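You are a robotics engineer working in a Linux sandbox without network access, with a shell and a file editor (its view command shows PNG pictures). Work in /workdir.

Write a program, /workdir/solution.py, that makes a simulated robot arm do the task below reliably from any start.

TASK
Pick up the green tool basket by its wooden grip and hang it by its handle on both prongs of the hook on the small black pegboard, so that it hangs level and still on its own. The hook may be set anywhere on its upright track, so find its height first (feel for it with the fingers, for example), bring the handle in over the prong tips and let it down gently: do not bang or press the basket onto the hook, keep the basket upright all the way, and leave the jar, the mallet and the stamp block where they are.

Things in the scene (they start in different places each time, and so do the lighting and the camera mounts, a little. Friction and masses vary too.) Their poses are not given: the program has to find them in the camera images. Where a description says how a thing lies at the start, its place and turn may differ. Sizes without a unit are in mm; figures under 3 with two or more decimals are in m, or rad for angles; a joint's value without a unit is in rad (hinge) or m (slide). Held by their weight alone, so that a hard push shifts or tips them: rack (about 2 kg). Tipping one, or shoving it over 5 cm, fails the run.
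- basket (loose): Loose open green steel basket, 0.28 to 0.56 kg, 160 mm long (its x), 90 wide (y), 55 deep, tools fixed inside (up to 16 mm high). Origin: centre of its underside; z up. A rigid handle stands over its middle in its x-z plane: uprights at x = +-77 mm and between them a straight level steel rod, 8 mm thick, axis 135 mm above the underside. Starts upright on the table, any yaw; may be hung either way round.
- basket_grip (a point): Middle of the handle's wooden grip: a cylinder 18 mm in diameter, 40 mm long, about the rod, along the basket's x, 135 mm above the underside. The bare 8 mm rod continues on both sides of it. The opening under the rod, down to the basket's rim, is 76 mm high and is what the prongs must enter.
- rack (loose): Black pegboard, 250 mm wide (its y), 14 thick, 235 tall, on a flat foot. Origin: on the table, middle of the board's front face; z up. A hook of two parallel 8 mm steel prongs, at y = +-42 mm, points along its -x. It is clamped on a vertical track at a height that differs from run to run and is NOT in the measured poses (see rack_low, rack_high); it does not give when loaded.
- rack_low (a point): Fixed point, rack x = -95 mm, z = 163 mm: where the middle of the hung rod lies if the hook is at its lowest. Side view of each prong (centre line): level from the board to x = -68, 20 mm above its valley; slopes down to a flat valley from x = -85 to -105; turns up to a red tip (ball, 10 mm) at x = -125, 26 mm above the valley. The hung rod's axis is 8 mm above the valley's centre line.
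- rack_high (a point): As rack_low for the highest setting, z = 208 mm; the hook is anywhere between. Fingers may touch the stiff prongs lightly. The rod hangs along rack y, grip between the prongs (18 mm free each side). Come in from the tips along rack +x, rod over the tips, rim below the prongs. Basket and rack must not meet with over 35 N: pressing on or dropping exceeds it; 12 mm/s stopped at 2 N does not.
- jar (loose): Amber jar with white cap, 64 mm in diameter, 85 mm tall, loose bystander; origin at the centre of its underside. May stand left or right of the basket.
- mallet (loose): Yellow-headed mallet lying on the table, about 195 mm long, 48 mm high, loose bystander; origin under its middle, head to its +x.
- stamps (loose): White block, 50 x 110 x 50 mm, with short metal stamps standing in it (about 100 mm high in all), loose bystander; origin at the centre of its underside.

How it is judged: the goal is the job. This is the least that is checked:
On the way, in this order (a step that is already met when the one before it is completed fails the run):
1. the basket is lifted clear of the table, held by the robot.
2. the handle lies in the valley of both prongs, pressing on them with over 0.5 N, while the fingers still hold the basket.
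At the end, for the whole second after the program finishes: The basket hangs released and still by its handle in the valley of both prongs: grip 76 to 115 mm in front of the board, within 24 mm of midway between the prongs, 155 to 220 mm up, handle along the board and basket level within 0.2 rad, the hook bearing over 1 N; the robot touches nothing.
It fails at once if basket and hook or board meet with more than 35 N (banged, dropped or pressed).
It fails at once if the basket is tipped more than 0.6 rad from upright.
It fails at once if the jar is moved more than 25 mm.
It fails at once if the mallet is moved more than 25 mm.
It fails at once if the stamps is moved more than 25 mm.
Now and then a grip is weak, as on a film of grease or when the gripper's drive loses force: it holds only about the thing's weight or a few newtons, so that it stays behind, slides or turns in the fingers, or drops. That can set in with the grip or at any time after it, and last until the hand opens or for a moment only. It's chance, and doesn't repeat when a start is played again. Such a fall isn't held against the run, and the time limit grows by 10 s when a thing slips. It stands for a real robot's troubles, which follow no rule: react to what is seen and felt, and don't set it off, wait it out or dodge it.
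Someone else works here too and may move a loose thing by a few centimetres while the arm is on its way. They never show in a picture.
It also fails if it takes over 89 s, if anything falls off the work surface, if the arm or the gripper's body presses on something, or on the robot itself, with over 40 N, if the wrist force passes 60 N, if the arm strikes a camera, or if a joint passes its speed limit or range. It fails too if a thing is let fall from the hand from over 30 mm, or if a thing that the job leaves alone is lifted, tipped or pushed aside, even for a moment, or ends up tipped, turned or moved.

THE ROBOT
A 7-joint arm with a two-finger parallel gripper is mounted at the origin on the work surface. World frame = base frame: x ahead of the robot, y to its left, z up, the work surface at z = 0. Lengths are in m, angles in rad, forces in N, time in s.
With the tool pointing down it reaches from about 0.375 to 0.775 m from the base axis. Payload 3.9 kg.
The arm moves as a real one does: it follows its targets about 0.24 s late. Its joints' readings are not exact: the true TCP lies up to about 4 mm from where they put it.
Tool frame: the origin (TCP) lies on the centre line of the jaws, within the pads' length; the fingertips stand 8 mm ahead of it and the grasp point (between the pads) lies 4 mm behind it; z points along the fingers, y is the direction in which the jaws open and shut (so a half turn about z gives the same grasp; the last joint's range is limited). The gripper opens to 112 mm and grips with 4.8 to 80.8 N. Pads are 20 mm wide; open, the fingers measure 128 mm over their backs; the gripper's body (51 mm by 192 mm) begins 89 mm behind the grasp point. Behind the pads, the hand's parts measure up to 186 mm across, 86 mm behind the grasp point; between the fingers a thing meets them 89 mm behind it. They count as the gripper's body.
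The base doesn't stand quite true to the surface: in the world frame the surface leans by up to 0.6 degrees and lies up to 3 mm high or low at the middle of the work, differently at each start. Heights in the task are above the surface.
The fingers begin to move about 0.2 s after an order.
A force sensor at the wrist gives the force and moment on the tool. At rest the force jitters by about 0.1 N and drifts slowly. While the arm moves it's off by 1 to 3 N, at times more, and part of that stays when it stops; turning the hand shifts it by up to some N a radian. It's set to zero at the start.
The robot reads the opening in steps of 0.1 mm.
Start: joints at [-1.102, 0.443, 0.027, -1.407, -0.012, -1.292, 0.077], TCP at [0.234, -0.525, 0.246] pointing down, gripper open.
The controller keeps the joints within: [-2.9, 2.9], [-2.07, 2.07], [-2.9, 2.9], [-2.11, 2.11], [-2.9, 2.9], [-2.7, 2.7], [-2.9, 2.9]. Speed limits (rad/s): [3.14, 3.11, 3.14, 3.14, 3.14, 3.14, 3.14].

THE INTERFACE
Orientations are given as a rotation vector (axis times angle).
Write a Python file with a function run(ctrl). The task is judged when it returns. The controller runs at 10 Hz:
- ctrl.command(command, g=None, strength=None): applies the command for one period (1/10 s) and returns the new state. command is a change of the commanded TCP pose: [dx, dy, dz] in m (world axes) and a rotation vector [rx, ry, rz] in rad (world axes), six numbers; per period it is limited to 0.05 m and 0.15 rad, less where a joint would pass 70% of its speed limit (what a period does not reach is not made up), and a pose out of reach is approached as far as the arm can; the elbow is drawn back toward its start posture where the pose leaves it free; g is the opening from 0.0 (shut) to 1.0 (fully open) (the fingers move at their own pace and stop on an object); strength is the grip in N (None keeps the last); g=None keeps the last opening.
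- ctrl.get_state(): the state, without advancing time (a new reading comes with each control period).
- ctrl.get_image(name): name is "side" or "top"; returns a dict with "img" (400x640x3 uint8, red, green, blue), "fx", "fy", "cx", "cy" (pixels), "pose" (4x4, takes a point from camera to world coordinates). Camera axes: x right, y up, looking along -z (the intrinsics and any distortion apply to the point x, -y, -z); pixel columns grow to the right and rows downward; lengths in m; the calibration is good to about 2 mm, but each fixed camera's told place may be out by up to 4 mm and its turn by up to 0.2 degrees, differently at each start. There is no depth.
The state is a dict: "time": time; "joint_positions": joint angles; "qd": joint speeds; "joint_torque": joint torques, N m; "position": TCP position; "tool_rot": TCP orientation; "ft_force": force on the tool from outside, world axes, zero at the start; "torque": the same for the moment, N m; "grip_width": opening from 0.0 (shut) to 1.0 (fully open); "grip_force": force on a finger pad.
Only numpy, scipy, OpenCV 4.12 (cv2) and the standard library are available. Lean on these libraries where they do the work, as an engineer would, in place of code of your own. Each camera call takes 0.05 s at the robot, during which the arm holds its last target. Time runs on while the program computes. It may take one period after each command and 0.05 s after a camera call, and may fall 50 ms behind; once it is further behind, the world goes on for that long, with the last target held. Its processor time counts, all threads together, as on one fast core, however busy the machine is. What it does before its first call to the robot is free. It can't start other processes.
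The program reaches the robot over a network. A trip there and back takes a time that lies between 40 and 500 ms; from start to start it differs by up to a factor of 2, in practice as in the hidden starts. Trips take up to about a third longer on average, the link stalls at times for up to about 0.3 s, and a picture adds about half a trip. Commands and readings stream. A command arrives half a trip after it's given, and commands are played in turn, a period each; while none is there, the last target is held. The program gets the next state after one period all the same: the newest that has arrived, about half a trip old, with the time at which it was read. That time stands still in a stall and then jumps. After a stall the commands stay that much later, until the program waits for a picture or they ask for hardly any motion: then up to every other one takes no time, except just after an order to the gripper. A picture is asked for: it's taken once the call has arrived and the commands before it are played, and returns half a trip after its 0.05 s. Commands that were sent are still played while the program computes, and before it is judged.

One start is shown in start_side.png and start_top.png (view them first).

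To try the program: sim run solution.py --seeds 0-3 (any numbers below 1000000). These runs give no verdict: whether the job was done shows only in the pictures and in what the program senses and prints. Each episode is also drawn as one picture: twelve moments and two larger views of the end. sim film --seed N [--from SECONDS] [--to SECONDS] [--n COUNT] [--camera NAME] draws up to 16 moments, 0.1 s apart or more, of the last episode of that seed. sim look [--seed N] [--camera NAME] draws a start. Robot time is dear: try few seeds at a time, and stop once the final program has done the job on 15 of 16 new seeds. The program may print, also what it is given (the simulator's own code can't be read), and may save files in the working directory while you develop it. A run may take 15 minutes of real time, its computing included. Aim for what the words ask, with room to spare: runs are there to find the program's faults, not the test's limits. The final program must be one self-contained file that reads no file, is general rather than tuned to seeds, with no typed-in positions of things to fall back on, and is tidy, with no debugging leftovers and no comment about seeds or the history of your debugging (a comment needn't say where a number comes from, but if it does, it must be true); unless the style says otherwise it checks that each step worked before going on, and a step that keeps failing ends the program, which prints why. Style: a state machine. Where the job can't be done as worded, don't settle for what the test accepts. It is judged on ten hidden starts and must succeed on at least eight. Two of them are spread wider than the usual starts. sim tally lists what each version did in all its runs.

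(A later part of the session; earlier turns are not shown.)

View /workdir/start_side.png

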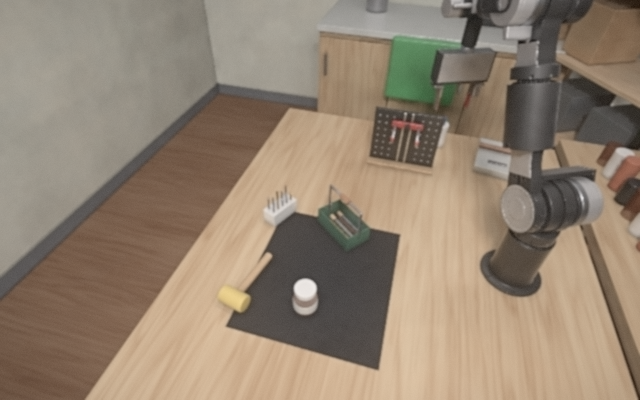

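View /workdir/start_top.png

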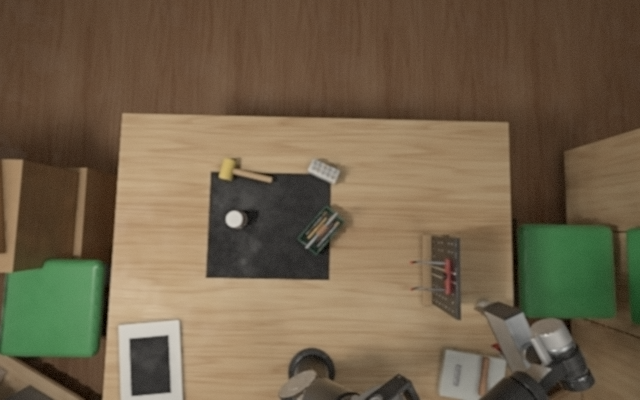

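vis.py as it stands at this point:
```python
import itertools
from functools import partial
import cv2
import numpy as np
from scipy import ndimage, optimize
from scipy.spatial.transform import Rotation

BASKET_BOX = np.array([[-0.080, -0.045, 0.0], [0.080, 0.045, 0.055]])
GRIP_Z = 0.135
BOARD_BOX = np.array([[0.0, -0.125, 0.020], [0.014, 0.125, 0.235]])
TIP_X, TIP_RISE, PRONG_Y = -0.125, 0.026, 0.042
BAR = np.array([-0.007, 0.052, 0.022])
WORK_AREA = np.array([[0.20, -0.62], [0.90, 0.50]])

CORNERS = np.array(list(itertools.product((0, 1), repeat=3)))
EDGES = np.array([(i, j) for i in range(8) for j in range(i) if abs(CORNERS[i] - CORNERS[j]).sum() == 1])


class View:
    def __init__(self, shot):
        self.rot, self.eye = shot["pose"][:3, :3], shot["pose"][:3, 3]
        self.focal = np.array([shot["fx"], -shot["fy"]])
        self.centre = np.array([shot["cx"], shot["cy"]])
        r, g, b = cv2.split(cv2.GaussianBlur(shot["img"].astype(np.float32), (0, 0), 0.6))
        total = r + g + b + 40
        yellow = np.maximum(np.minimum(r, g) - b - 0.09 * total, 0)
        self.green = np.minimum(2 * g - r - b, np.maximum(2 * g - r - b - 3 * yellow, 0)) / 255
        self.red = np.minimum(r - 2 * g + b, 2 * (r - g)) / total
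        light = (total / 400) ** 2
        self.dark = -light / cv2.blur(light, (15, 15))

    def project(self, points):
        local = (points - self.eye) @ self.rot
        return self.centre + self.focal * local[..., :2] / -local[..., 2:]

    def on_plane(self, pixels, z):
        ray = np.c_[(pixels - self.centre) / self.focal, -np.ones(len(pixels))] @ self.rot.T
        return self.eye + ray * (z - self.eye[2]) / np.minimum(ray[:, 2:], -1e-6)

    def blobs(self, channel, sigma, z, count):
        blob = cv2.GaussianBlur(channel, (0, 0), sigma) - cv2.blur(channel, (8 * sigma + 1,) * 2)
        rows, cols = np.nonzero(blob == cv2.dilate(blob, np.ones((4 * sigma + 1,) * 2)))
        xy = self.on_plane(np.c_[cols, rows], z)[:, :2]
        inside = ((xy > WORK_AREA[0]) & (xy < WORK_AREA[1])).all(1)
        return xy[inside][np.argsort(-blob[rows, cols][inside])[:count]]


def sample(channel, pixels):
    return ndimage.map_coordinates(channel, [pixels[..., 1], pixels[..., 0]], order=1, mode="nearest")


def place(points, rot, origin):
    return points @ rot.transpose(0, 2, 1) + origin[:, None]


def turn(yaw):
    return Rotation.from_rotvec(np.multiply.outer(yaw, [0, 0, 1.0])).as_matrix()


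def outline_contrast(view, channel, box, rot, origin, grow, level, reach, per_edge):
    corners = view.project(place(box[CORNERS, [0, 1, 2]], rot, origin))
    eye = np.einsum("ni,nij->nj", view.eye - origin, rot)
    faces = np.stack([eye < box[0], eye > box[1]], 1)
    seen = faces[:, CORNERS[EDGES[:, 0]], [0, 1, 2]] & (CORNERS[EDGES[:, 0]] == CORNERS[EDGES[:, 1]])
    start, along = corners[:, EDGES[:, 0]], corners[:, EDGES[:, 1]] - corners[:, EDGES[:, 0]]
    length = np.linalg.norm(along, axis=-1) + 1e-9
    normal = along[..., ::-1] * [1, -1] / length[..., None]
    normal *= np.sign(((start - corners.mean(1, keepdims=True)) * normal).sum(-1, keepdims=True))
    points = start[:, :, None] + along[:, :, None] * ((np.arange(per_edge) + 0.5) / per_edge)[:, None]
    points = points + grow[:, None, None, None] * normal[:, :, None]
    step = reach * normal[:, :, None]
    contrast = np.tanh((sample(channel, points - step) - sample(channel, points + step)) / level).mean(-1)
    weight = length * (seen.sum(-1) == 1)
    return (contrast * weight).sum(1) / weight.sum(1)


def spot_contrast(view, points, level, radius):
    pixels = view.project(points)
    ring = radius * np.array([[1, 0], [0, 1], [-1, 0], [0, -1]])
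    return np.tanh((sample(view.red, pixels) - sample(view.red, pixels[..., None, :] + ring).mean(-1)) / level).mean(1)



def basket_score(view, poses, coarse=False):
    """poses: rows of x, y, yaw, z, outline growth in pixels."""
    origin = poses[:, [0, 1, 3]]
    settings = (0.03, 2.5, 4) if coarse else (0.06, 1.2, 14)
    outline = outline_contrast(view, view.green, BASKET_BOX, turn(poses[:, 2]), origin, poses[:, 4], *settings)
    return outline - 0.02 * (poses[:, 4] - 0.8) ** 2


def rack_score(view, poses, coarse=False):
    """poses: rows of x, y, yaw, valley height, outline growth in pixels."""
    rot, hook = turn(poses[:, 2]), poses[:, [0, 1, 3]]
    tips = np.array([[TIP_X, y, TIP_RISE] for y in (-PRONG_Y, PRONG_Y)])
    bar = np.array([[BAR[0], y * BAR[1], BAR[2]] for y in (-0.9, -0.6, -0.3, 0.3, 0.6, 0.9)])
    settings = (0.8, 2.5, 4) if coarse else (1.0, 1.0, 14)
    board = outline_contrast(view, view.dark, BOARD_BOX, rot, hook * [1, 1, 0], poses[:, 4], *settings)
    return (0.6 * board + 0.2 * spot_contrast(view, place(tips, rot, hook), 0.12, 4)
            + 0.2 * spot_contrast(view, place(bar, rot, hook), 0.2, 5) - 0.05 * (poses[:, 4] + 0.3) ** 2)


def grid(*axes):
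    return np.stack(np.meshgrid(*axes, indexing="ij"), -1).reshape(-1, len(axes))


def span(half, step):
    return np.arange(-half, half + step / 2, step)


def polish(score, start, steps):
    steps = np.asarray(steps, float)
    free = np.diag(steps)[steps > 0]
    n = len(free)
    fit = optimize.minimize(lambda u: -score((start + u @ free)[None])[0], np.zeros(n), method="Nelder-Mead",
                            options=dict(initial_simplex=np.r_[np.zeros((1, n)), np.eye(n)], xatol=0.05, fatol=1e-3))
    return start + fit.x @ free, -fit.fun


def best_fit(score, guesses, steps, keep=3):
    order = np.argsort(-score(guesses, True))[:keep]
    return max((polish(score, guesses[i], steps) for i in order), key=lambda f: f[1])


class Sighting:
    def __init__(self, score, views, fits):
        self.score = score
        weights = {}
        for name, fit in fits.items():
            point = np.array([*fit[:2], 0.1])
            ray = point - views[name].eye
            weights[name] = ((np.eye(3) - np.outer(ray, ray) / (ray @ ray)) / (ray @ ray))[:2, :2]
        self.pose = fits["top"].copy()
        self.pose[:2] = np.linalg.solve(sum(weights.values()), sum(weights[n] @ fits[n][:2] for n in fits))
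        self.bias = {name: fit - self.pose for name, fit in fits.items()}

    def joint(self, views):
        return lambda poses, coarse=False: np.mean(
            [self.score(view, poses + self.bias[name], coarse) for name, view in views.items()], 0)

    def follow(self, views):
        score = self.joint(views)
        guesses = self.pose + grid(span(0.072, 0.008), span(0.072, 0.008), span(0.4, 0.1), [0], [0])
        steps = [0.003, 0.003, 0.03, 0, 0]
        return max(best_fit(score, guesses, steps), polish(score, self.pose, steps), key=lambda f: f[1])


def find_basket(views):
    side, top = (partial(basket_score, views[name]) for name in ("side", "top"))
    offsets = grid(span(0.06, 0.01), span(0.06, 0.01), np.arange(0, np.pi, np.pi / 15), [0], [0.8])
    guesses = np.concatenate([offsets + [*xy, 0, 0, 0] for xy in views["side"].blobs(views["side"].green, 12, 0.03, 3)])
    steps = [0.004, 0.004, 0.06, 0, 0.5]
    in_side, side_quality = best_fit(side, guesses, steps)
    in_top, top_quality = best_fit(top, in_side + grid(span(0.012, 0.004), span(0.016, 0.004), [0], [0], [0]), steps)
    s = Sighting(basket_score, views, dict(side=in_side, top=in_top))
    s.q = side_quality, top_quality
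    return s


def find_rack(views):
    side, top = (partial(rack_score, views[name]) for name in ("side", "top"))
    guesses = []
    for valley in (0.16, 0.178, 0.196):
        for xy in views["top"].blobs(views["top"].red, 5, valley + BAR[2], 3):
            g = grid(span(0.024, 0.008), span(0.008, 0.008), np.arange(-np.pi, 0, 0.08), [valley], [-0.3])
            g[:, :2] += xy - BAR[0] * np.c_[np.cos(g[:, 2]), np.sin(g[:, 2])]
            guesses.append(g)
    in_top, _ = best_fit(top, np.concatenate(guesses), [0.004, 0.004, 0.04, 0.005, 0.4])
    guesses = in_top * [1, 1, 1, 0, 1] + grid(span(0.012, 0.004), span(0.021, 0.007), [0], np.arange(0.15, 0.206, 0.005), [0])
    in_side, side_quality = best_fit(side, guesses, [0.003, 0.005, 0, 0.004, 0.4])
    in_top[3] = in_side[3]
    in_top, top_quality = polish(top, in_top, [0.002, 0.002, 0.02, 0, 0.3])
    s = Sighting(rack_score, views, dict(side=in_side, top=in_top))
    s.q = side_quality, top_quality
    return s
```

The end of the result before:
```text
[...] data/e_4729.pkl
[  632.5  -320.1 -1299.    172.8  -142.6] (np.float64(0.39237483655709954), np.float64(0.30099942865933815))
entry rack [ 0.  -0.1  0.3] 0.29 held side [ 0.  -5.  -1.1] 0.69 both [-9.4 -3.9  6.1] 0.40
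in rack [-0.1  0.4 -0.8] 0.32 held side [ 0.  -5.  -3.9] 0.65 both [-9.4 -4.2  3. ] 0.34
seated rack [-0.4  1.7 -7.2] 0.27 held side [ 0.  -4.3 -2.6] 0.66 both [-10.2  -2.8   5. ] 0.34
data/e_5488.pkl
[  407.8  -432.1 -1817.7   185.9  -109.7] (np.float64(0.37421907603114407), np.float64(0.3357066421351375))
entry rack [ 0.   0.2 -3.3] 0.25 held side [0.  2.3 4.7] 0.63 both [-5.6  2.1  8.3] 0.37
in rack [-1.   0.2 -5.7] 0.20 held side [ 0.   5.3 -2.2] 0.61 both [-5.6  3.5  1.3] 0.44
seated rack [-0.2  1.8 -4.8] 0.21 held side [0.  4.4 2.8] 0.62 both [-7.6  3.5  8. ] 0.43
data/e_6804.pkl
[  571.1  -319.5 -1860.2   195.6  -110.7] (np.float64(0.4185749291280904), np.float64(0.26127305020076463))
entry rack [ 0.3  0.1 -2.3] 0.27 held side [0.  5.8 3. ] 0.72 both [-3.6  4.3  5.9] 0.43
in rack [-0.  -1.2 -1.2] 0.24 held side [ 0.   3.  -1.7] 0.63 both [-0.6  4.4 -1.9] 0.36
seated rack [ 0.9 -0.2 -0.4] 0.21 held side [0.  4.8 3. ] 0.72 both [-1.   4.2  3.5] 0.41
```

```bash
cd /workdir; cat > solution.py <<'E'
"""Hang the green tool basket on the pegboard's two-pronged hook.

Both cameras locate the basket, the rack and the hook's height by fitting outline models. The arm
takes the basket by its grip, brings the rod in over the tips, feels for the valley with the wrist
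sensor, lets the hook take the weight and eases the fingers open. The steps form a state machine.
"""
import itertools
from collections import Counter
from functools import partial

import cv2
import numpy as np
from scipy import ndimage, optimize
from scipy.spatial.transform import Rotation

# Basket, in its own frame.
BASKET_BOX = np.array([[-0.080, -0.045, 0.0], [0.080, 0.045, 0.055]])
GRIP_Z = 0.135
GRIP_WIDTHS = (0.0155, 0.0200)      # jaw gaps that mean the wooden grip is between the pads

# Rack, in its own frame. Hook heights count from the valley's centre line.
BOARD_BOX = np.array([[0.0, -0.125, 0.012], [0.014, 0.125, 0.235]])
PRONG_Y, TIP_X, TIP_Z = 0.042, -0.125, 0.026
BAR_X, BAR_Y, BAR_Z = -0.007, 0.052, 0.022      # the red bar that carries the prongs
VALLEY_X, VALLEY_RANGE = -0.095, (0.155, 0.200)
ROD_SEATED = 0.008                  # rod axis when it lies in the valley
ROD_ENTERING = 0.057                # rod above the tips, rim below the prongs
ENTRY_X = -0.200                    # the whole basket is in front of the tips

# Robot.
PERIOD = 0.1
FULL_OPENING, NARROW_OPENING = 0.112, 0.055
FIRM_GRIP, LIGHT_GRIP = 45.0, 10.0
GRIP_DEPTH = 0.006                  # the TCP goes this far below the grip's axis
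SENSOR_HEIGHT = 0.21                # of the wrist sensor above the held rod
CONTACT_STIFFNESS = 5000.0          # N per metre of commanded travel
TRAVEL_Z, CARRY_Z, HOVER_RISE = 0.310, 0.250, 0.060
WORK_AREA = np.array([[0.20, -0.62], [0.90, 0.55]])

MIN_BASKET_SCORE, MIN_RACK_SCORE = 0.17, 0.12
MAX_VISITS = 5

UP = np.array([0.0, 0.0, 1.0])
CORNERS = np.array(list(itertools.product((0, 1), repeat=3)))
EDGES = np.array([(i, j) for i in range(8) for j in range(i) if abs(CORNERS[i] - CORNERS[j]).sum() == 1])


class Failed(Exception):
    """The job cannot go on."""


class Slipped(Exception):
    """The grip has left the fingers."""


class Bumped(Exception):
    """A move through what should be free space met something."""


# ---------------------------------------------------------------- vision
# A pose is a row of x, y, yaw, height, bloom. Height is that of the basket's underside or of the
# hook's valley; bloom is how many pixels the blurred outline lies outside the true one.

class View:
    """One picture, as colour channels, with its camera model."""

    def __init__(self, shot):
        self.rot, self.eye = shot["pose"][:3, :3], shot["pose"][:3, 3]
        self.focal = np.array([shot["fx"], -shot["fy"]])
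        self.centre = np.array([shot["cx"], shot["cy"]])
        r, g, b = cv2.split(cv2.GaussianBlur(shot["img"].astype(np.float32), (0, 0), 0.6))
        total = r + g + b + 40
        green = 2 * g - r - b
        yellow = np.maximum(np.minimum(r, g) - b - 0.09 * total, 0)
        self.green = np.minimum(green, np.maximum(green - 3 * yellow, 0)) / 255
        self.red = np.minimum(-green, 2 * (r - g)) / total
        self.dark = -total ** 2 / cv2.blur(total ** 2, (15, 15))

    def project(self, points):
        local = (points - self.eye) @ self.rot
        return self.centre + self.focal * local[..., :2] / -local[..., 2:]

    def blobs(self, channel, sigma, z, count=3):
        """Where the channel's strongest blobs lie in the work area, if they are at height z."""
        blob = cv2.GaussianBlur(channel, (0, 0), sigma) - cv2.blur(channel, (8 * sigma + 1,) * 2)
        rows, cols = np.nonzero(blob == cv2.dilate(blob, np.ones((4 * sigma + 1,) * 2)))
        ray = np.c_[(np.c_[cols, rows] - self.centre) / self.focal, -np.ones(len(rows))] @ self.rot.T
        xy = self.eye[:2] + ray[:, :2] * (z - self.eye[2]) / np.minimum(ray[:, 2:], -1e-6)
        inside = ((xy > WORK_AREA[0]) & (xy < WORK_AREA[1])).all(1)
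        if not inside.any():
            raise Failed("nothing of the right colour is in the work area")
        return xy[inside][np.argsort(-blob[rows, cols][inside])[:count]]


def turn(yaw):
    return Rotation.from_rotvec(np.multiply.outer(yaw, UP)).as_matrix()


def place(points, rot, origin):
    return points @ rot.transpose(0, 2, 1) + origin[:, None]


def sample(channel, pixels):
    return ndimage.map_coordinates(channel, [pixels[..., 1], pixels[..., 0]], order=1, mode="nearest")


def outline_contrast(view, channel, box, rot, origin, bloom, level, reach, per_edge):
    """For each pose of a box: how much higher the channel is just inside its outline than outside."""
    corners = view.project(place(box[CORNERS, [0, 1, 2]], rot, origin))
    eye = np.einsum("ni,nij->nj", view.eye - origin, rot)
    first, second = CORNERS[EDGES[:, 0]], CORNERS[EDGES[:, 1]]
    faces_seen = np.stack([eye < box[0], eye > box[1]], 1)[:, first, [0, 1, 2]] & (first == second)
    start = corners[:, EDGES[:, 0]]
    along = corners[:, EDGES[:, 1]] - start
    length = np.linalg.norm(along, axis=-1) + 1e-9
    outward = along[..., ::-1] * [1, -1] / length[..., None]
    outward *= np.sign(((start - corners.mean(1, keepdims=True)) * outward).sum(-1, keepdims=True))
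    start = start + bloom[:, None, None] * outward
    points = start[:, :, None] + along[:, :, None] * ((np.arange(per_edge) + 0.5) / per_edge)[:, None]
    step = reach * outward[:, :, None]
    contrast = np.tanh((sample(channel, points - step) - sample(channel, points + step)) / level).mean(-1)
    weight = length * (faces_seen.sum(-1) == 1)
    return (contrast * weight).sum(1) / weight.sum(1)


def red_spots(view, points, level, radius):
    """For each pose: how much redder the points are than their surroundings."""
    pixels = view.project(points)
    ring = pixels[..., None, :] + radius * np.array([[1, 0], [0, 1], [-1, 0], [0, -1]])
    return np.tanh((sample(view.red, pixels) - sample(view.red, ring).mean(-1)) / level).mean(1)


def basket_score(view, poses, coarse=False):
    settings = (0.03, 2.5, 4) if coarse else (0.06, 1.2, 14)
    bloom = poses[:, 4]
    outline = outline_contrast(view, view.green, BASKET_BOX, turn(poses[:, 2]), poses[:, [0, 1, 3]], bloom, *settings)
    return outline - 0.02 * (bloom - 0.8) ** 2


def rack_score(view, poses, coarse=False):
    settings = (0.8, 2.5, 4) if coarse else (1.0, 1.0, 14)
    rot, hook, bloom = turn(poses[:, 2]), poses[:, [0, 1, 3]], poses[:, 4]
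    tips = np.array([[TIP_X, y, TIP_Z] for y in (-PRONG_Y, PRONG_Y)])
    bar = np.array([[BAR_X, y * BAR_Y, BAR_Z] for y in (-0.9, -0.6, -0.3, 0.3, 0.6, 0.9)])
    return (0.6 * outline_contrast(view, view.dark, BOARD_BOX, rot, hook * [1, 1, 0], bloom, *settings)
            + 0.2 * red_spots(view, place(tips, rot, hook), 0.12, 4)
            + 0.2 * red_spots(view, place(bar, rot, hook), 0.2, 5)
            - 0.05 * (bloom + 0.3) ** 2)


def span(half, step):
    return np.arange(-half, half + step / 2, step)


def grid(x=0.0, y=0.0, yaw=0.0, height=0.0, bloom=0.0):
    return np.stack(np.meshgrid(x, y, yaw, height, bloom), -1).reshape(-1, 5)


def polish(score, start, steps):
    """Climb to the nearest peak of the score; entries with a step of 0 stay fixed."""
    free = np.diag(steps)[np.array(steps) > 0]
    simplex = np.r_[np.zeros((1, len(free))), np.eye(len(free))]
    fit = optimize.minimize(lambda u: -score((start + u @ free)[None])[0], simplex[0], method="Nelder-Mead",
                            options=dict(initial_simplex=simplex, xatol=0.05, fatol=1e-3))
    return start + fit.x @ free, -fit.fun


def best_fit(score, guesses, steps):
    best = np.argsort(-score(guesses, True))[:3]
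    return max((polish(score, guesses[i], steps) for i in best), key=lambda fit: fit[1])


class Sighting:
    """A thing's pose, merged from one fit per camera, and each camera's offset from that pose."""

    def __init__(self, score, views, fits):
        weights = {}
        for name, fit in fits.items():
            ray = np.array([*fit[:2], 0.1]) - views[name].eye
            weights[name] = ((np.eye(3) - np.outer(ray, ray) / (ray @ ray)) / (ray @ ray))[:2, :2]
        self.score = score
        self.pose = fits["top"].copy()
        self.pose[:2] = np.linalg.solve(sum(weights.values()), sum(weights[n] @ fits[n][:2] for n in fits))
        self.bias = {name: fit - self.pose for name, fit in fits.items()}

    def joint_score(self, views):
        return lambda poses, coarse=False: np.mean(
            [self.score(view, poses + self.bias[name], coarse) for name, view in views.items()], 0)

    def follow(self, views):
        """Fit the thing again near its last pose; the arm may hide part of it."""
        score, steps = self.joint_score(views), [0.003, 0.003, 0.03, 0, 0]
        guesses = self.pose + grid(span(0.072, 0.008), span(0.072, 0.008), span(0.4, 0.1))
        return max(best_fit(score, guesses, steps), polish(score, self.pose, steps), key=lambda fit: fit[1])


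def find_basket(views):
    side, top = (partial(basket_score, views[name]) for name in ("side", "top"))
    around = grid(span(0.06, 0.01), span(0.06, 0.01), np.arange(0, np.pi, np.pi / 15), bloom=0.8)
    guesses = np.concatenate([around + grid(*xy) for xy in views["side"].blobs(views["side"].green, 12, 0.03)])
    steps = [0.004, 0.004, 0.06, 0, 0.5]
    in_side, side_score = best_fit(side, guesses, steps)
    in_top, top_score = best_fit(top, in_side + grid(span(0.012, 0.004), span(0.016, 0.004)), steps)
    if min(side_score, top_score) < MIN_BASKET_SCORE:
        return None
    return Sighting(basket_score, views, dict(side=in_side, top=in_top))


def find_rack(views):
    """The top camera gives the rack's place and turn, the side camera the hook's height."""
    side, top = (partial(rack_score, views[name]) for name in ("side", "top"))
    guesses = []
    for valley in np.linspace(*VALLEY_RANGE, 3):
        for xy in views["top"].blobs(views["top"].red, 5, valley + BAR_Z):
            poses = grid(span(0.024, 0.008), span(0.016, 0.008), span(np.pi, 0.08), valley, -0.3)
            poses[:, :2] += xy - BAR_X * turn(poses[:, 2])[:, :2, 0]
            facing_camera = ((views["side"].eye[:2] - xy) * turn(poses[:, 2])[:, :2, 0]).sum(1) < 0
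            guesses.append(poses[facing_camera])
    in_top, _ = best_fit(top, np.concatenate(guesses), [0.004, 0.004, 0.04, 0.005, 0.4])
    in_top[3] = np.mean(VALLEY_RANGE)
    guesses = in_top + grid(span(0.012, 0.004), span(0.021, 0.007), height=span(0.025, 0.005))
    in_side, side_score = best_fit(side, guesses, [0.003, 0.005, 0, 0.004, 0.4])
    in_top[3] = in_side[3]
    in_top, top_score = polish(top, in_top, [0.002, 0.002, 0.02, 0, 0.3])
    if min(side_score, top_score) < MIN_RACK_SCORE or abs(in_side[3] - np.mean(VALLEY_RANGE)) > 0.04:
        return None
    return Sighting(rack_score, views, dict(side=in_side, top=in_top))


def differs(pose, other, distance, angle):
    return np.linalg.norm(pose[:2] - other[:2]) > distance or abs(pose[2] - other[2]) > angle


# ---------------------------------------------------------------- arm

def pointing_down(yaw):
    return Rotation.from_rotvec(yaw * UP) * Rotation.from_rotvec([np.pi, 0, 0])


class Arm:
    """Keeps the commanded pose, streams smooth moves and watches the grip while it holds."""

    def __init__(self, ctrl):
        self.ctrl = ctrl
        self.state = ctrl.get_state()
        self.readings = [self.state]
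        self.position = np.array(self.state["position"])
        self.rotation = Rotation.from_rotvec(self.state["tool_rot"])
        self.holding = False

    @property
    def gap(self):
        return self.state["grip_width"] * FULL_OPENING

    def step(self, shift=(0, 0, 0), spin=(0, 0, 0), gap=None, strength=None):
        opening = None if gap is None else gap / FULL_OPENING
        self.state = self.ctrl.command(np.r_[shift, spin].astype(float), opening, strength)
        self.position = self.position + shift
        self.rotation = Rotation.from_rotvec(spin) * self.rotation
        if self.state["time"] > self.readings[-1]["time"]:
            self.readings.append(self.state)
        if self.holding and self.gap < GRIP_WIDTHS[0]:
            raise Slipped

    def hold(self, periods):
        for _ in range(periods):
            self.step()

    def look(self, names=("side", "top")):
        """Pictures of the arm at rest. They come only once all commands have been played."""
        self.hold(4)
        views = {name: View(self.ctrl.get_image(name)) for name in names}
        self.step()
        return views

    def settle(self):
        self.hold(4)
        self.ctrl.get_image("side")
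        self.step()

    def wrench(self):
        """Mean force and moment (two rows) on the settled arm."""
        self.settle()
        first = len(self.readings) - 1
        self.hold(3)
        return np.mean([[s["ft_force"], s["torque"]] for s in self.readings[first:]], 0)

    def set_fingers(self, gap, strength=None):
        """Order the fingers to a gap and wait until they have stopped."""
        self.step(gap=gap, strength=strength)
        self.settle()
        for _ in range(20):
            if np.ptp([s["grip_width"] for s in self.readings[-3:]]) * FULL_OPENING < 0.0005:
                return
            self.step()

    def move(self, target, speed, rotation=None, limit=None, arc=False):
        """Ease to the target, in a line or on an arc about the base; back off if the force passes limit."""
        start, force = self.position, self.state["ft_force"]
        spin = np.zeros(3) if rotation is None else (rotation * self.rotation.inv()).as_rotvec()
        duration = np.pi / 2 * max(np.linalg.norm(target - start) / speed, np.linalg.norm(spin) / 1.2, 0.2)
        shares = (1 - np.cos(np.linspace(0, np.pi, int(duration / PERIOD) + 2))) / 2
        path = start + np.outer(shares, target - start)
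        if arc:
            begin, end = complex(*start[:2]), complex(*target[:2])
            flat = begin * (end / begin) ** shares
            path[:, 0], path[:, 1] = flat.real, flat.imag
        for point, share in zip(path[1:], np.diff(shares)):
            self.step(point - self.position, spin * share)
            if limit and all(np.linalg.norm(s["ft_force"] - force) > limit for s in self.readings[-2:]):
                met = self.state["position"]
                self.move(met + 0.01 * (start - target) / (np.linalg.norm(start - target) + 1e-9), 0.2)
                raise Bumped

    def check_arrival(self):
        """On a settled arm: make up for any part of the commanded move that was not reached."""
        target, rotation = self.position, self.rotation
        for _ in range(3):
            actual = Rotation.from_rotvec(self.state["tool_rot"])
            if np.linalg.norm(target - self.state["position"]) < 0.004 and (rotation * actual.inv()).magnitude() < 0.03:
                return
            self.settle()
            if np.linalg.norm(target - self.state["position"]) < 0.003 and (rotation * actual.inv()).magnitude() < 0.03:
                return
            self.position, self.rotation = np.array(self.state["position"]), Rotation.from_rotvec(self.state["tool_rot"])
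            self.move(target, 0.1, rotation)
            self.settle()
        raise Failed(f"the arm cannot reach {target.round(3)}")


# ---------------------------------------------------------------- the job

class Job:
    """Each state is a method that returns the next state, or None when the basket hangs."""

    def __init__(self, ctrl):
        self.arm = Arm(ctrl)
        self.home = self.arm.position, self.arm.rotation
        self.basket = self.rack = None
        self.rod_offset = np.zeros(3)   # where the cameras see the grip, from the TCP, in rack axes
        self.free = None                # wrench while the basket hangs from the fingers alone

    def run(self):
        state, visits = self.survey, Counter()
        while state:
            visits[state] += 1
            if visits[state] > MAX_VISITS:
                raise Failed(f"the step '{state.__name__}' keeps failing")
            try:
                state = state()
            except Slipped:
                state = self.retry(self.recover, f"the basket slipped out during '{state.__name__}'")

    def retry(self, state, reason):
        print(f"{self.arm.state['time']:.1f} s: {reason}")
        return state

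    # Frames.

    @property
    def rack_axes(self):
        return turn(self.rack.pose[2])

    def from_rack(self, point):
        """World position of a point given in rack axes, its height counted from the valley."""
        return self.rack.pose[[0, 1, 3]] + self.rack_axes @ point

    def to_rack(self, point):
        return (point - self.rack.pose[[0, 1, 3]]) @ self.rack_axes

    def tcp_for_rod(self, x, z):
        return self.from_rack(np.array([x, 0, z]) - self.rod_offset)

    def hand_along(self, yaw=None):
        """Hand over a rod of this yaw, or along the board: the way round that suits the hook."""
        board = (self.rack.pose[2] + np.pi) % np.pi - np.pi / 2
        return pointing_down(board if yaw is None else board + (yaw - board + np.pi / 2) % np.pi - np.pi / 2)

    def over_basket(self, rise):
        return self.basket.pose[[0, 1, 3]] + (GRIP_Z - GRIP_DEPTH + rise) * UP

    def near_hook(self, point):
        x, y, _ = self.to_rack(point)
        return x > ENTRY_X - 0.03 and abs(y) < 0.2

    def basket_by_hook(self, views, rod):
        """Fit the basket, along the board, with its grip near rod; return its grip (rack frame) and score."""
        def score(poses, coarse=False):
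            return np.mean([basket_score(view, poses + self.rack.bias[name] * [1, 1, 0, 0, 0], coarse)
                            for name, view in views.items()], 0)
        x, y, z = self.from_rack(rod)
        guesses = grid(x + span(0.012, 0.006), y + span(0.012, 0.006), self.rack.pose[2] + np.pi / 2,
                       z - GRIP_Z + span(0.012, 0.006), 0.8)
        pose, quality = best_fit(score, guesses, [0.003, 0.003, 0, 0.003, 0])
        return self.to_rack(pose[[0, 1, 3]] + GRIP_Z * UP), quality

    def hook_load(self):
        """Force that the hook puts on the basket (rack axes), and its moment about rack x at the rod."""
        force, moment = (self.arm.wrench() - self.free) @ self.rack_axes
        return force, moment[0] - SENSOR_HEIGHT * force[1]

    # Picking up.

    def survey(self):
        views = self.arm.look()
        self.basket, self.rack = find_basket(views), find_rack(views)
        if not (self.basket and self.rack):
            return self.retry(self.survey, f"cannot make out the {'rack' if self.basket else 'basket'}")
        return self.reach

    def reach(self):
        arm = self.arm
        arm.step(gap=NARROW_OPENING if self.near_hook(self.over_basket(0)) else FULL_OPENING)
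        arm.move(np.r_[arm.position[:2], TRAVEL_Z], 0.2)
        arm.move(np.r_[self.basket.pose[:2], TRAVEL_Z], 0.4, self.hand_along(self.basket.pose[2]), arc=True)
        arm.move(self.over_basket(HOVER_RISE), 0.2)
        return self.align

    def align(self):
        """Hover over the grip until a fresh look shows the basket where the hand expects it."""
        pose, quality = self.basket.follow(self.arm.look())
        if quality < MIN_BASKET_SCORE:
            return self.retry(self.stand_back, "lost sight of the basket")
        if differs(pose, self.basket.pose, 0.003, 0.05):
            self.basket.pose = pose
            self.arm.move(self.over_basket(HOVER_RISE), 0.1, self.hand_along(pose[2]))
            self.arm.settle()
        self.arm.check_arrival()
        return self.descend

    def descend(self):
        arm = self.arm
        try:
            arm.move(self.over_basket(0), 0.04 if self.near_hook(arm.position) else 0.08, limit=8)
        except Bumped:
            arm.move(self.over_basket(HOVER_RISE), 0.1)
            return self.retry(self.align, "the hand met something on its way down")
        pose, quality = self.basket.follow(arm.look())
        if quality < MIN_BASKET_SCORE or differs(pose, self.basket.pose, 0.005, 0.08):
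            arm.move(self.over_basket(HOVER_RISE), 0.1)
            return self.retry(self.align, "the basket is no longer between the fingers")
        return self.lift if self.close_on_grip() else self.recover

    def close_on_grip(self):
        arm = self.arm
        arm.set_fingers(0.0, LIGHT_GRIP)
        arm.set_fingers(0.0, FIRM_GRIP)
        arm.holding = GRIP_WIDTHS[0] < arm.gap < GRIP_WIDTHS[1] and arm.state["grip_force"] > FIRM_GRIP / 2
        if not arm.holding:
            print(f"no firm hold of the grip: gap {arm.gap * 1000:.1f} mm, {arm.state['grip_force']:.0f} N")
        self.rod_offset = GRIP_DEPTH * UP
        return arm.holding

    def lift(self):
        arm = self.arm
        if self.near_hook(arm.position):
            arm.move(arm.position + 0.004 * UP, 0.03)
            x, y, z = self.to_rack(arm.position)
            arm.move(self.from_rack([min(x, ENTRY_X - 0.01), y, z]), 0.06)
        arm.move(np.r_[arm.position[:2], CARRY_Z], 0.15)
        return self.carry

    # Hanging.

    def carry(self):
        entry = self.tcp_for_rod(ENTRY_X, ROD_ENTERING)
        self.arm.move(np.r_[entry[:2], max(CARRY_Z, entry[2])], 0.25, self.hand_along())
        self.arm.move(entry, 0.1)
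        return self.aim

    def aim(self):
        """In front of the tips: look again at the rack, and at how the basket sits in the fingers."""
        arm = self.arm
        views = arm.look()
        arm.check_arrival()
        pose, quality = self.rack.follow(views)
        if quality < MIN_RACK_SCORE:
            return self.retry(self.aim, "lost sight of the rack")
        if differs(pose, self.rack.pose, 0.004, 0.04):
            self.rack.pose = pose
            arm.move(self.tcp_for_rod(ENTRY_X, ROD_ENTERING), 0.08, self.hand_along())
            return self.retry(self.aim, "the rack has been moved")
        tcp = self.to_rack(arm.position)
        grip, quality = self.basket_by_hook(views, tcp + GRIP_DEPTH * UP)
        if quality < MIN_BASKET_SCORE:
            return self.retry(self.aim, "cannot see the basket in the hand")
        self.rod_offset = np.clip(grip - tcp, [-0.008, -0.015, -0.010], [0.008, 0.015, GRIP_DEPTH])
        arm.move(self.tcp_for_rod(ENTRY_X, ROD_ENTERING), 0.05)
        return self.insert

    def insert(self):
        arm = self.arm
        try:
            arm.move(self.tcp_for_rod(VALLEY_X, ROD_ENTERING), 0.06, limit=4)
            pose, quality = self.rack.follow(arm.look())
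            if quality < MIN_RACK_SCORE or not differs(pose, self.rack.pose, 0.007, 0.07):
                return self.lower
        except Bumped:
            pass
        arm.move(self.tcp_for_rod(ENTRY_X, ROD_ENTERING), 0.08)
        return self.retry(self.aim, "the hook is not where it was expected")

    def lower(self):
        """Creep down. A slope pushes the rod sideways: go that way until the hook pushes straight up."""
        arm = self.arm
        arm.move(self.tcp_for_rod(VALLEY_X, ROD_SEATED + 0.018), 0.04)
        self.free = arm.wrench()
        for _ in range(5):
            push = self.touch()
            if push is None:
                break
            if push[2] > 1.0 and abs(push[0]) < 0.4 * push[2]:
                return self.seat
            if abs(push[0]) > 0.5:
                arm.move(arm.position + 0.001 * UP + 0.006 * np.sign(push[0]) * self.rack_axes[:, 0], 0.02)
                arm.settle()
        return self.retry(self.withdraw, "did not feel the valley")

    def touch(self):
        """Go down to first contact and stay there; return the peak force in rack axes, or None."""
        arm = self.arm
        seated = self.tcp_for_rod(VALLEY_X, ROD_SEATED)[2]
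        sag = arm.state["position"][2] - arm.position[2]
        first = len(arm.readings) - 1
        while arm.position[2] > seated - 0.018:
            arm.step(-(0.006 if arm.position[2] > seated + 0.007 else 0.003) * PERIOD * UP)
            before = [s["ft_force"] for s in arm.readings[max(first, len(arm.readings) - 16):][:10]]
            zero = np.median(before, 0)
            x, _, z = (arm.state["ft_force"] - zero) @ self.rack_axes
            if z > 0.4 and np.hypot(x, z) > 1.2:
                contact = len(arm.readings) - 1
                arm.step((arm.state["position"][2] - sag - arm.position[2]) * UP)
                arm.settle()
                self.free[0, 2] = zero[2]
                pushes = [(s["ft_force"] - zero) @ self.rack_axes for s in arm.readings[contact:]]
                return max(pushes, key=np.linalg.norm)
        return None

    def seat(self):
        """Let the hook take about the basket's weight, on both prongs and with no sideways force."""
        arm, wanted = self.arm, 3.5
        arm.step(strength=LIGHT_GRIP)
        for _ in range(6):
            force, moment = self.hook_load()
            imbalance = moment / (PRONG_Y * max(force[2], 1.0))
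            if 2.2 < force[2] < 6.0 and abs(force[0]) < 0.7 and abs(imbalance) < 0.55:
                return self.release
            shift = np.clip(np.array([force[0], 0, force[2] - wanted]) / CONTACT_STIFFNESS, -0.001, 0.001)
            roll = 0.008 * imbalance if force[2] > 1.5 and abs(imbalance) > 0.4 else 0.0
            arm.step(self.rack_axes @ shift, self.rack_axes[:, 0] * np.clip(roll, -0.01, 0.01))
        return self.retry(self.reseat, "the rod does not bear evenly on both prongs")

    def reseat(self):
        self.arm.step(strength=FIRM_GRIP)
        self.arm.hold(3)
        return self.lower

    def withdraw(self):
        self.arm.move(self.tcp_for_rod(VALLEY_X, ROD_ENTERING), 0.05)
        self.arm.move(self.tcp_for_rod(ENTRY_X, ROD_ENTERING), 0.08)
        return self.aim

    def release(self):
        """Ease the fingers off, so that the basket slides plumb against the pads instead of swinging."""
        arm = self.arm
        arm.holding = False
        for gap in arm.gap + np.linspace(-0.0015, 0.0008, 40):
            arm.step(gap=gap)
        arm.set_fingers(NARROW_OPENING)
        arm.move(self.tcp_for_rod(VALLEY_X, ROD_SEATED + HOVER_RISE), 0.1)
        return self.verify

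    def verify(self):
        """The basket must be seen in the valley, at rest, with the hand clear."""
        if self.hanging_grip(self.arm.look()) is None:
            return self.retry(self.recover, "the basket is not on the hook")
        return None

    def hanging_grip(self, views):
        """Where the grip lies in the rack frame if the basket is on the hook, else None."""
        valley = np.array([VALLEY_X, 0, ROD_SEATED])
        grip, quality = self.basket_by_hook(views, valley)
        return grip if quality > MIN_BASKET_SCORE and (abs(grip - valley) < 0.02).all() else None

    # After a slip.

    def recover(self):
        """Open the hand, rise and see whether the basket came to rest on the hook or on the table."""
        arm = self.arm
        arm.holding = False
        arm.set_fingers(NARROW_OPENING if self.near_hook(arm.position) else FULL_OPENING)
        arm.move(np.r_[arm.position[:2], max(arm.position[2], CARRY_Z)], 0.15)
        views = arm.look()
        if self.hanging_grip(views) is not None:
            return self.retake
        guesses = grid(arm.position[0] + span(0.12, 0.01), arm.position[1] + span(0.12, 0.01),
                       np.arange(0, np.pi, np.pi / 15), bloom=self.basket.pose[4])
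        pose, quality = best_fit(self.basket.joint_score(views), guesses, [0.003, 0.003, 0.04, 0, 0])
        if quality < MIN_BASKET_SCORE:
            return self.retry(self.stand_back, "cannot see where the basket went")
        self.basket.pose = pose
        arm.move(np.r_[pose[:2], arm.position[2]], 0.15, self.hand_along(pose[2]))
        arm.move(self.over_basket(HOVER_RISE), 0.1)
        return self.align

    def retake(self):
        """The basket fell onto the hook: take its grip again, so as to seat it by hand."""
        arm = self.arm
        grip = self.hanging_grip(arm.look())
        if grip is None:
            return self.recover
        shift = np.array([self.rod_offset[0], -grip[1], GRIP_DEPTH])
        target = self.from_rack(np.array([VALLEY_X, 0, ROD_SEATED]) - shift)
        arm.move(np.r_[target[:2], arm.position[2]], 0.08, self.hand_along())
        try:
            arm.move(target, 0.06, limit=6)
        except Bumped:
            return self.retry(self.recover, "the hand met something on its way down")
        if not self.close_on_grip():
            return self.recover
        self.rod_offset[0] = shift[0]
        return self.lower

    def stand_back(self):
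        """Clear both cameras' view for a new survey."""
        position, rotation = self.home
        self.arm.move(np.r_[self.arm.position[:2], TRAVEL_Z], 0.2)
        self.arm.move(np.r_[position[:2], TRAVEL_Z], 0.4, rotation, arc=True)
        return self.survey


def run(ctrl):
    try:
        Job(ctrl).run()
        print("The basket hangs on the hook.")
    except Failed as reason:
        print(f"Stopped: {reason}.")
E
cat > dev_tail.py <<'E'

import pickle, os, time, traceback
np.set_printoptions(precision=2,suppress=True,linewidth=200)
_L=[];_S=[];_T=['']
class _Ctrl:
    def __init__(s,c): s.c=c; s.job=None; s.gap=None
    def get_state(s): return s.c.get_state()
    def command(s,cmd,g=None,f=None):
        g,f=FAULT(s,g,f)
        st=s.c.command(cmd,g,f)
        if g is not None: s.gap=g*112
        _L.append((_T[0],s.job.arm.position.copy(),dict(st,order=s.gap))); return st
    def get_image(s,n):
        x=s.c.get_image(n); _S.append((_T[0],n,x,s.c.get_state())); return x
def FAULT(s,g,f): return g,f
def _wrap(name,show):
    f=getattr(Job,name)
    def w(self,*a):
        t=self.arm.state['time']
        if not show: _T[0]=name; _seq.append('%s@%.1f'%(name,t))
        r=f(self,*a)
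        if show: print('   ',name,'%.1f'%t,show(self,r))
        return r
    w.__name__=name; setattr(Job,name,w)
_seq=[]
for n in 'survey reach align descend lift carry aim insert lower seat reseat withdraw release verify recover retake stand_back calm put_back'.split():
    if hasattr(Job,n): _wrap(n,None)
_wrap('touch',lambda j,r:(r,j.to_rack(j.arm.position)*1e3+j.rod_offset*1e3))
_wrap('hook_load',lambda j,r:(r[0],round(float(r[1]/.042/max(r[0][2],1)),2)))
_wrap('basket_by_hook',lambda j,r:(r[0]*1e3,round(float(r[1]),2)))
if hasattr(Job,'swing'): _wrap('swing',lambda j,r:round(float(r*1e3),2))
_f=Sighting.follow
def _ff(s,v):
    r=_f(s,v); print('    follow',_T[0],(r[0]-s.pose)[:3]*1e3,'%.2f'%r[1]); return r
Sighting.follow=_ff
def run(ctrl):
    c=_Ctrl(ctrl); j=Job(c); c.job=j
    try: j.run(); print('DONE %.1f'%j.arm.state['time'])
    except Failed as e: print('STOPPED',e)
    except Exception: print(traceback.format_exc())
    _T[0]='end'
    for i in range(EXTRA):
        c.get_image('side')
        if i%3==0: c.command(np.zeros(6))
    print(' '.join(_seq))
    fn='data/r_%d.pkl'%round(j.rack.pose[0]*1e4); print(fn,j.basket.pose*1e3,j.rack.pose*1e3)
    pickle.dump((_L,_S,j.basket.pose,j.rack.pose,j.basket.bias,j.rack.bias),open(fn,'wb'))
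E
(cat solution.py dev_tail.py; echo EXTRA=24) > dev.py; sim run dev.py --seeds 1-4
```

```text
seed 1: ran (57.83 s, 0.38 s of it while the program computed)
  peaks (forces smoothed over 0.04 s; joint_speed as a share of its limit): {'wrist_N': 6.56, 'joint_speed': 0.19}
  printed:
        follow align [-0.13  0.35 -4.5 ] 0.48
        follow descend [ -0.44   0.41 -11.71] 0.44
        follow aim [0.01 0.71 2.28] 0.30
        basket_by_hook 16.6 (array([-208.56,   -4.65,   58.14]), 0.41)
        follow insert [ 0.18 -0.2  -0.9 ] 0.30
        touch 23.1 (array([-0.97, -0.73,  5.59]), array([-95.  ,  -0.  ,   7.37]))
        hook_load 28.8 (array([1.03, 0.69, 4.45]), -0.23)
        hook_load 29.9 (array([-0.18,  0.07,  0.8 ]), -1.08)
        hook_load 31.0 (array([ 0.08, -0.12,  0.43]), -0.41)
        hook_load 32.0 (array([0.26, 0.03, 1.66]), 0.02)
        hook_load 33.1 (array([0.63, 1.2 , 6.98]), 0.06)
        hook_load 34.2 (array([0.55, 1.53, 8.2 ]), 0.07)
    35.3 s: the rod does not bear evenly on both prongs
        touch 37.5 (array([ 0.58, -1.45,  6.39]), array([-95.  ,  -0.  ,   6.75]))
        hook_load 43.4 (array([0.45, 0.83, 3.95]), 0.03)
        basket_by_hook 51.3 (array([-92.87,   0.24,   4.78]), 0.37)
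    DONE 51.3
    survey@0.0 reach@0.8 align@6.2 descend@7.0 lift@11.3 carry@12.6 aim@15.8 insert@17.1 lower@20.8 seat@28.7 reseat@35.3 lower@35.7 seat@43.3 release@44.4 verify@50.4
    data/r_6328.pkl [ 472.74  272.67 1227.23    0.    939.67] [  632.85  -322.25 -1301.47   168.12  -234.9 ]
seed 2: ran (50.55 s, 0.55 s of it while the program computed)
  peaks (forces smoothed over 0.04 s; joint_speed as a share of its limit): {'wrist_N': 7.91, 'joint_speed': 0.21}; upsets: ['basket was moved 19 mm at 6.6 s']
  printed:
        follow align [17.02 -9.1   4.16] 0.42
        follow descend [-1.05  1.32  9.38] 0.37
        follow aim [ 0.16  0.02 -1.42] 0.26
        basket_by_hook 18.9 (array([-205.72,    1.9 ,   63.47]), 0.38)
        follow insert [-0.35 -0.34  4.29] 0.22
        touch 25.4 (array([-1.85, -1.94, 11.43]), array([-95.  ,   0.  ,   3.05]))
        hook_load 32.7 (array([0.24, 1.25, 6.63]), 0.15)
        hook_load 33.8 (array([-0.2 ,  0.05,  0.23]), -0.43)
        hook_load 34.8 (array([-0.11,  0.09, -0.04]), -0.61)
        hook_load 35.9 (array([-0.04, -0.05, -0.05]), -0.04)
        hook_load 37.0 (array([-0.31,  0.12,  2.74]), -0.19)
        basket_by_hook 44.8 (array([-93.39,   2.69,   5.38]), 0.48)
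    DONE 44.8
    survey@0.0 reach@0.8 align@6.5 descend@8.3 lift@12.5 carry@13.8 aim@18.0 insert@19.4 lower@23.1 seat@32.6 release@37.9 verify@44.0
    data/r_4076.pkl [ 548.8   347.12 2485.65    0.    790.84] [  407.58  -433.65 -1818.15   181.37  -228.81]
seed 3: ran (58.13 s, 0.41 s of it while the program computed)
  peaks (forces smoothed over 0.04 s; joint_speed as a share of its limit): {'wrist_N': 6.41, 'joint_speed': 0.46}; upsets: ['basket was moved 25 mm at 5.0 s']
  printed:
        follow align [-12.93  22.37  -4.87] 0.45
        follow descend [ 0.44 -0.96  8.4 ] 0.45
        follow aim [-0.07  0.22 -1.17] 0.31
        basket_by_hook 16.6 (array([-194.99,    2.11,   55.14]), 0.36)
        follow insert [0.04 0.94 0.09] 0.32
        touch 22.9 (array([ 0.37, -0.51,  2.75]), array([-95.  ,  -0.  ,   6.63]))
        hook_load 28.6 (array([0.66, 0.35, 1.48]), 0.02)
        hook_load 29.6 (array([0.83, 0.46, 1.54]), -0.23)
        hook_load 30.7 (array([1.13, 0.09, 1.64]), -0.17)
        hook_load 31.7 (array([-0.31, -1.29,  8.8 ]), 0.03)
        hook_load 32.8 (array([ 0.11, -1.17,  6.58]), 0.06)
        hook_load 33.8 (array([0.3 , 0.31, 0.91]), -0.22)
    34.9 s: the rod does not bear evenly on both prongs
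        touch 37.0 (array([-0.51, -0.87,  5.07]), array([-95.  ,  -0.  ,   5.91]))
        hook_load 43.1 (array([ 1.81, -0.61,  3.47]), 0.09)
        hook_load 44.1 (array([2.27, 0.33, 2.49]), 0.5)
        hook_load 45.1 (array([-0.43,  0.42,  3.79]), 0.0)
        basket_by_hook 52.8 (array([-99.67,   1.99,   7.13]), 0.46)
    DONE 52.8
    survey@0.0 reach@0.7 align@5.6 descend@7.5 lift@11.6 carry@12.9 aim@15.8 insert@17.1 lower@20.6 seat@28.5 reseat@34.9 lower@35.2 seat@43.0 release@46.1 verify@52.0
    data/r_5268.pkl [ 487.89  139.73 1790.66    0.   1238.76] [  526.81  -400.   -1524.39   157.27  -415.09]
seed 4: ran (73.4 s, 0.41 s of it while the program computed)
  peaks (forces smoothed over 0.04 s; joint_speed as a share of its limit): {'wrist_N': 9.47, 'joint_speed': 0.36}
  printed:
        follow align [ 0.15 -0.1   5.15] 0.36
        follow descend [-0.02 -0.06  3.05] 0.36
        follow aim [-0.05  0.04 -0.29] 0.26
        basket_by_hook 16.1 (array([-195.95,   -1.88,   58.47]), 0.29)
        follow insert [0.   0.19 1.73] 0.21
        touch 22.4 (array([ 0.61, -0.59,  3.61]), array([-95.  ,  -0.  ,   6.89]))
        hook_load 28.0 (array([ 2.42, -0.41,  2.49]), 0.31)
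        hook_load 29.0 (array([1.56, 0.37, 5.14]), 0.16)
        hook_load 30.1 (array([ 2.65, -0.63,  1.58]), 0.67)
        hook_load 31.1 (array([-1.86, -0.94, 13.7 ]), 0.02)
        hook_load 32.1 (array([-1.44, -0.82, 12.56]), 0.04)
        hook_load 33.2 (array([-0.97, -0.64, 11.32]), 0.05)
    34.2 s: the rod does not bear evenly on both prongs
        touch 36.3 (array([0.96, 0.26, 4.4 ]), array([-95.  ,  -0.  ,   6.84]))
        hook_load 42.2 (array([1.7 , 0.89, 2.65]), -0.37)
        hook_load 43.2 (array([0.11, 0.17, 0.03]), -0.83)
        hook_load 44.2 (array([ 0.  ,  0.01, -0.17]), -0.09)
        hook_load 45.3 (array([0.22, 0.92, 7.35]), -0.03)
        hook_load 46.3 (array([0.64, 0.99, 7.2 ]), 0.03)
        hook_load 47.4 (array([1.1 , 0.75, 5.39]), 0.08)
    48.4 s: the rod does not bear evenly on both prongs
        touch 50.5 (array([2.05, 0.  , 2.4 ]), array([-95.  ,  -0.  ,   6.42]))
        touch 57.4 (array([-1.49, -0.12, 11.67]), array([-89.  ,  -0.  ,   5.91]))
        hook_load 59.5 (array([0.42, 1.04, 7.08]), 0.13)
        hook_load 60.5 (array([0.32, 0.37, 3.38]), 0.39)
        basket_by_hook 68.2 (array([-90.75,  -0.33,   4.15]), 0.31)
    DONE 68.2
    survey@0.0 reach@0.7 align@5.9 descend@6.8 lift@10.8 carry@12.1 aim@15.3 insert@16.6 lower@20.1 seat@27.9 reseat@34.2 lower@34.6 seat@42.1 reseat@48.4 lower@48.8 seat@59.4 release@61.4 verify@67.4
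    data/r_5586.pkl [ 501.21  191.4  1591.51    0.   1223.64] [  558.63  -422.15 -1828.46   182.98  -377.96]
seed 1 drawn, picture: /workdir/pics/film_19_1.png
seed 2 drawn, picture: /workdir/pics/film_19_2.png
seed 3 drawn, picture: /workdir/pics/film_19_3.png
seed 4 drawn, picture: /workdir/pics/film_19_4.png
4 run
```

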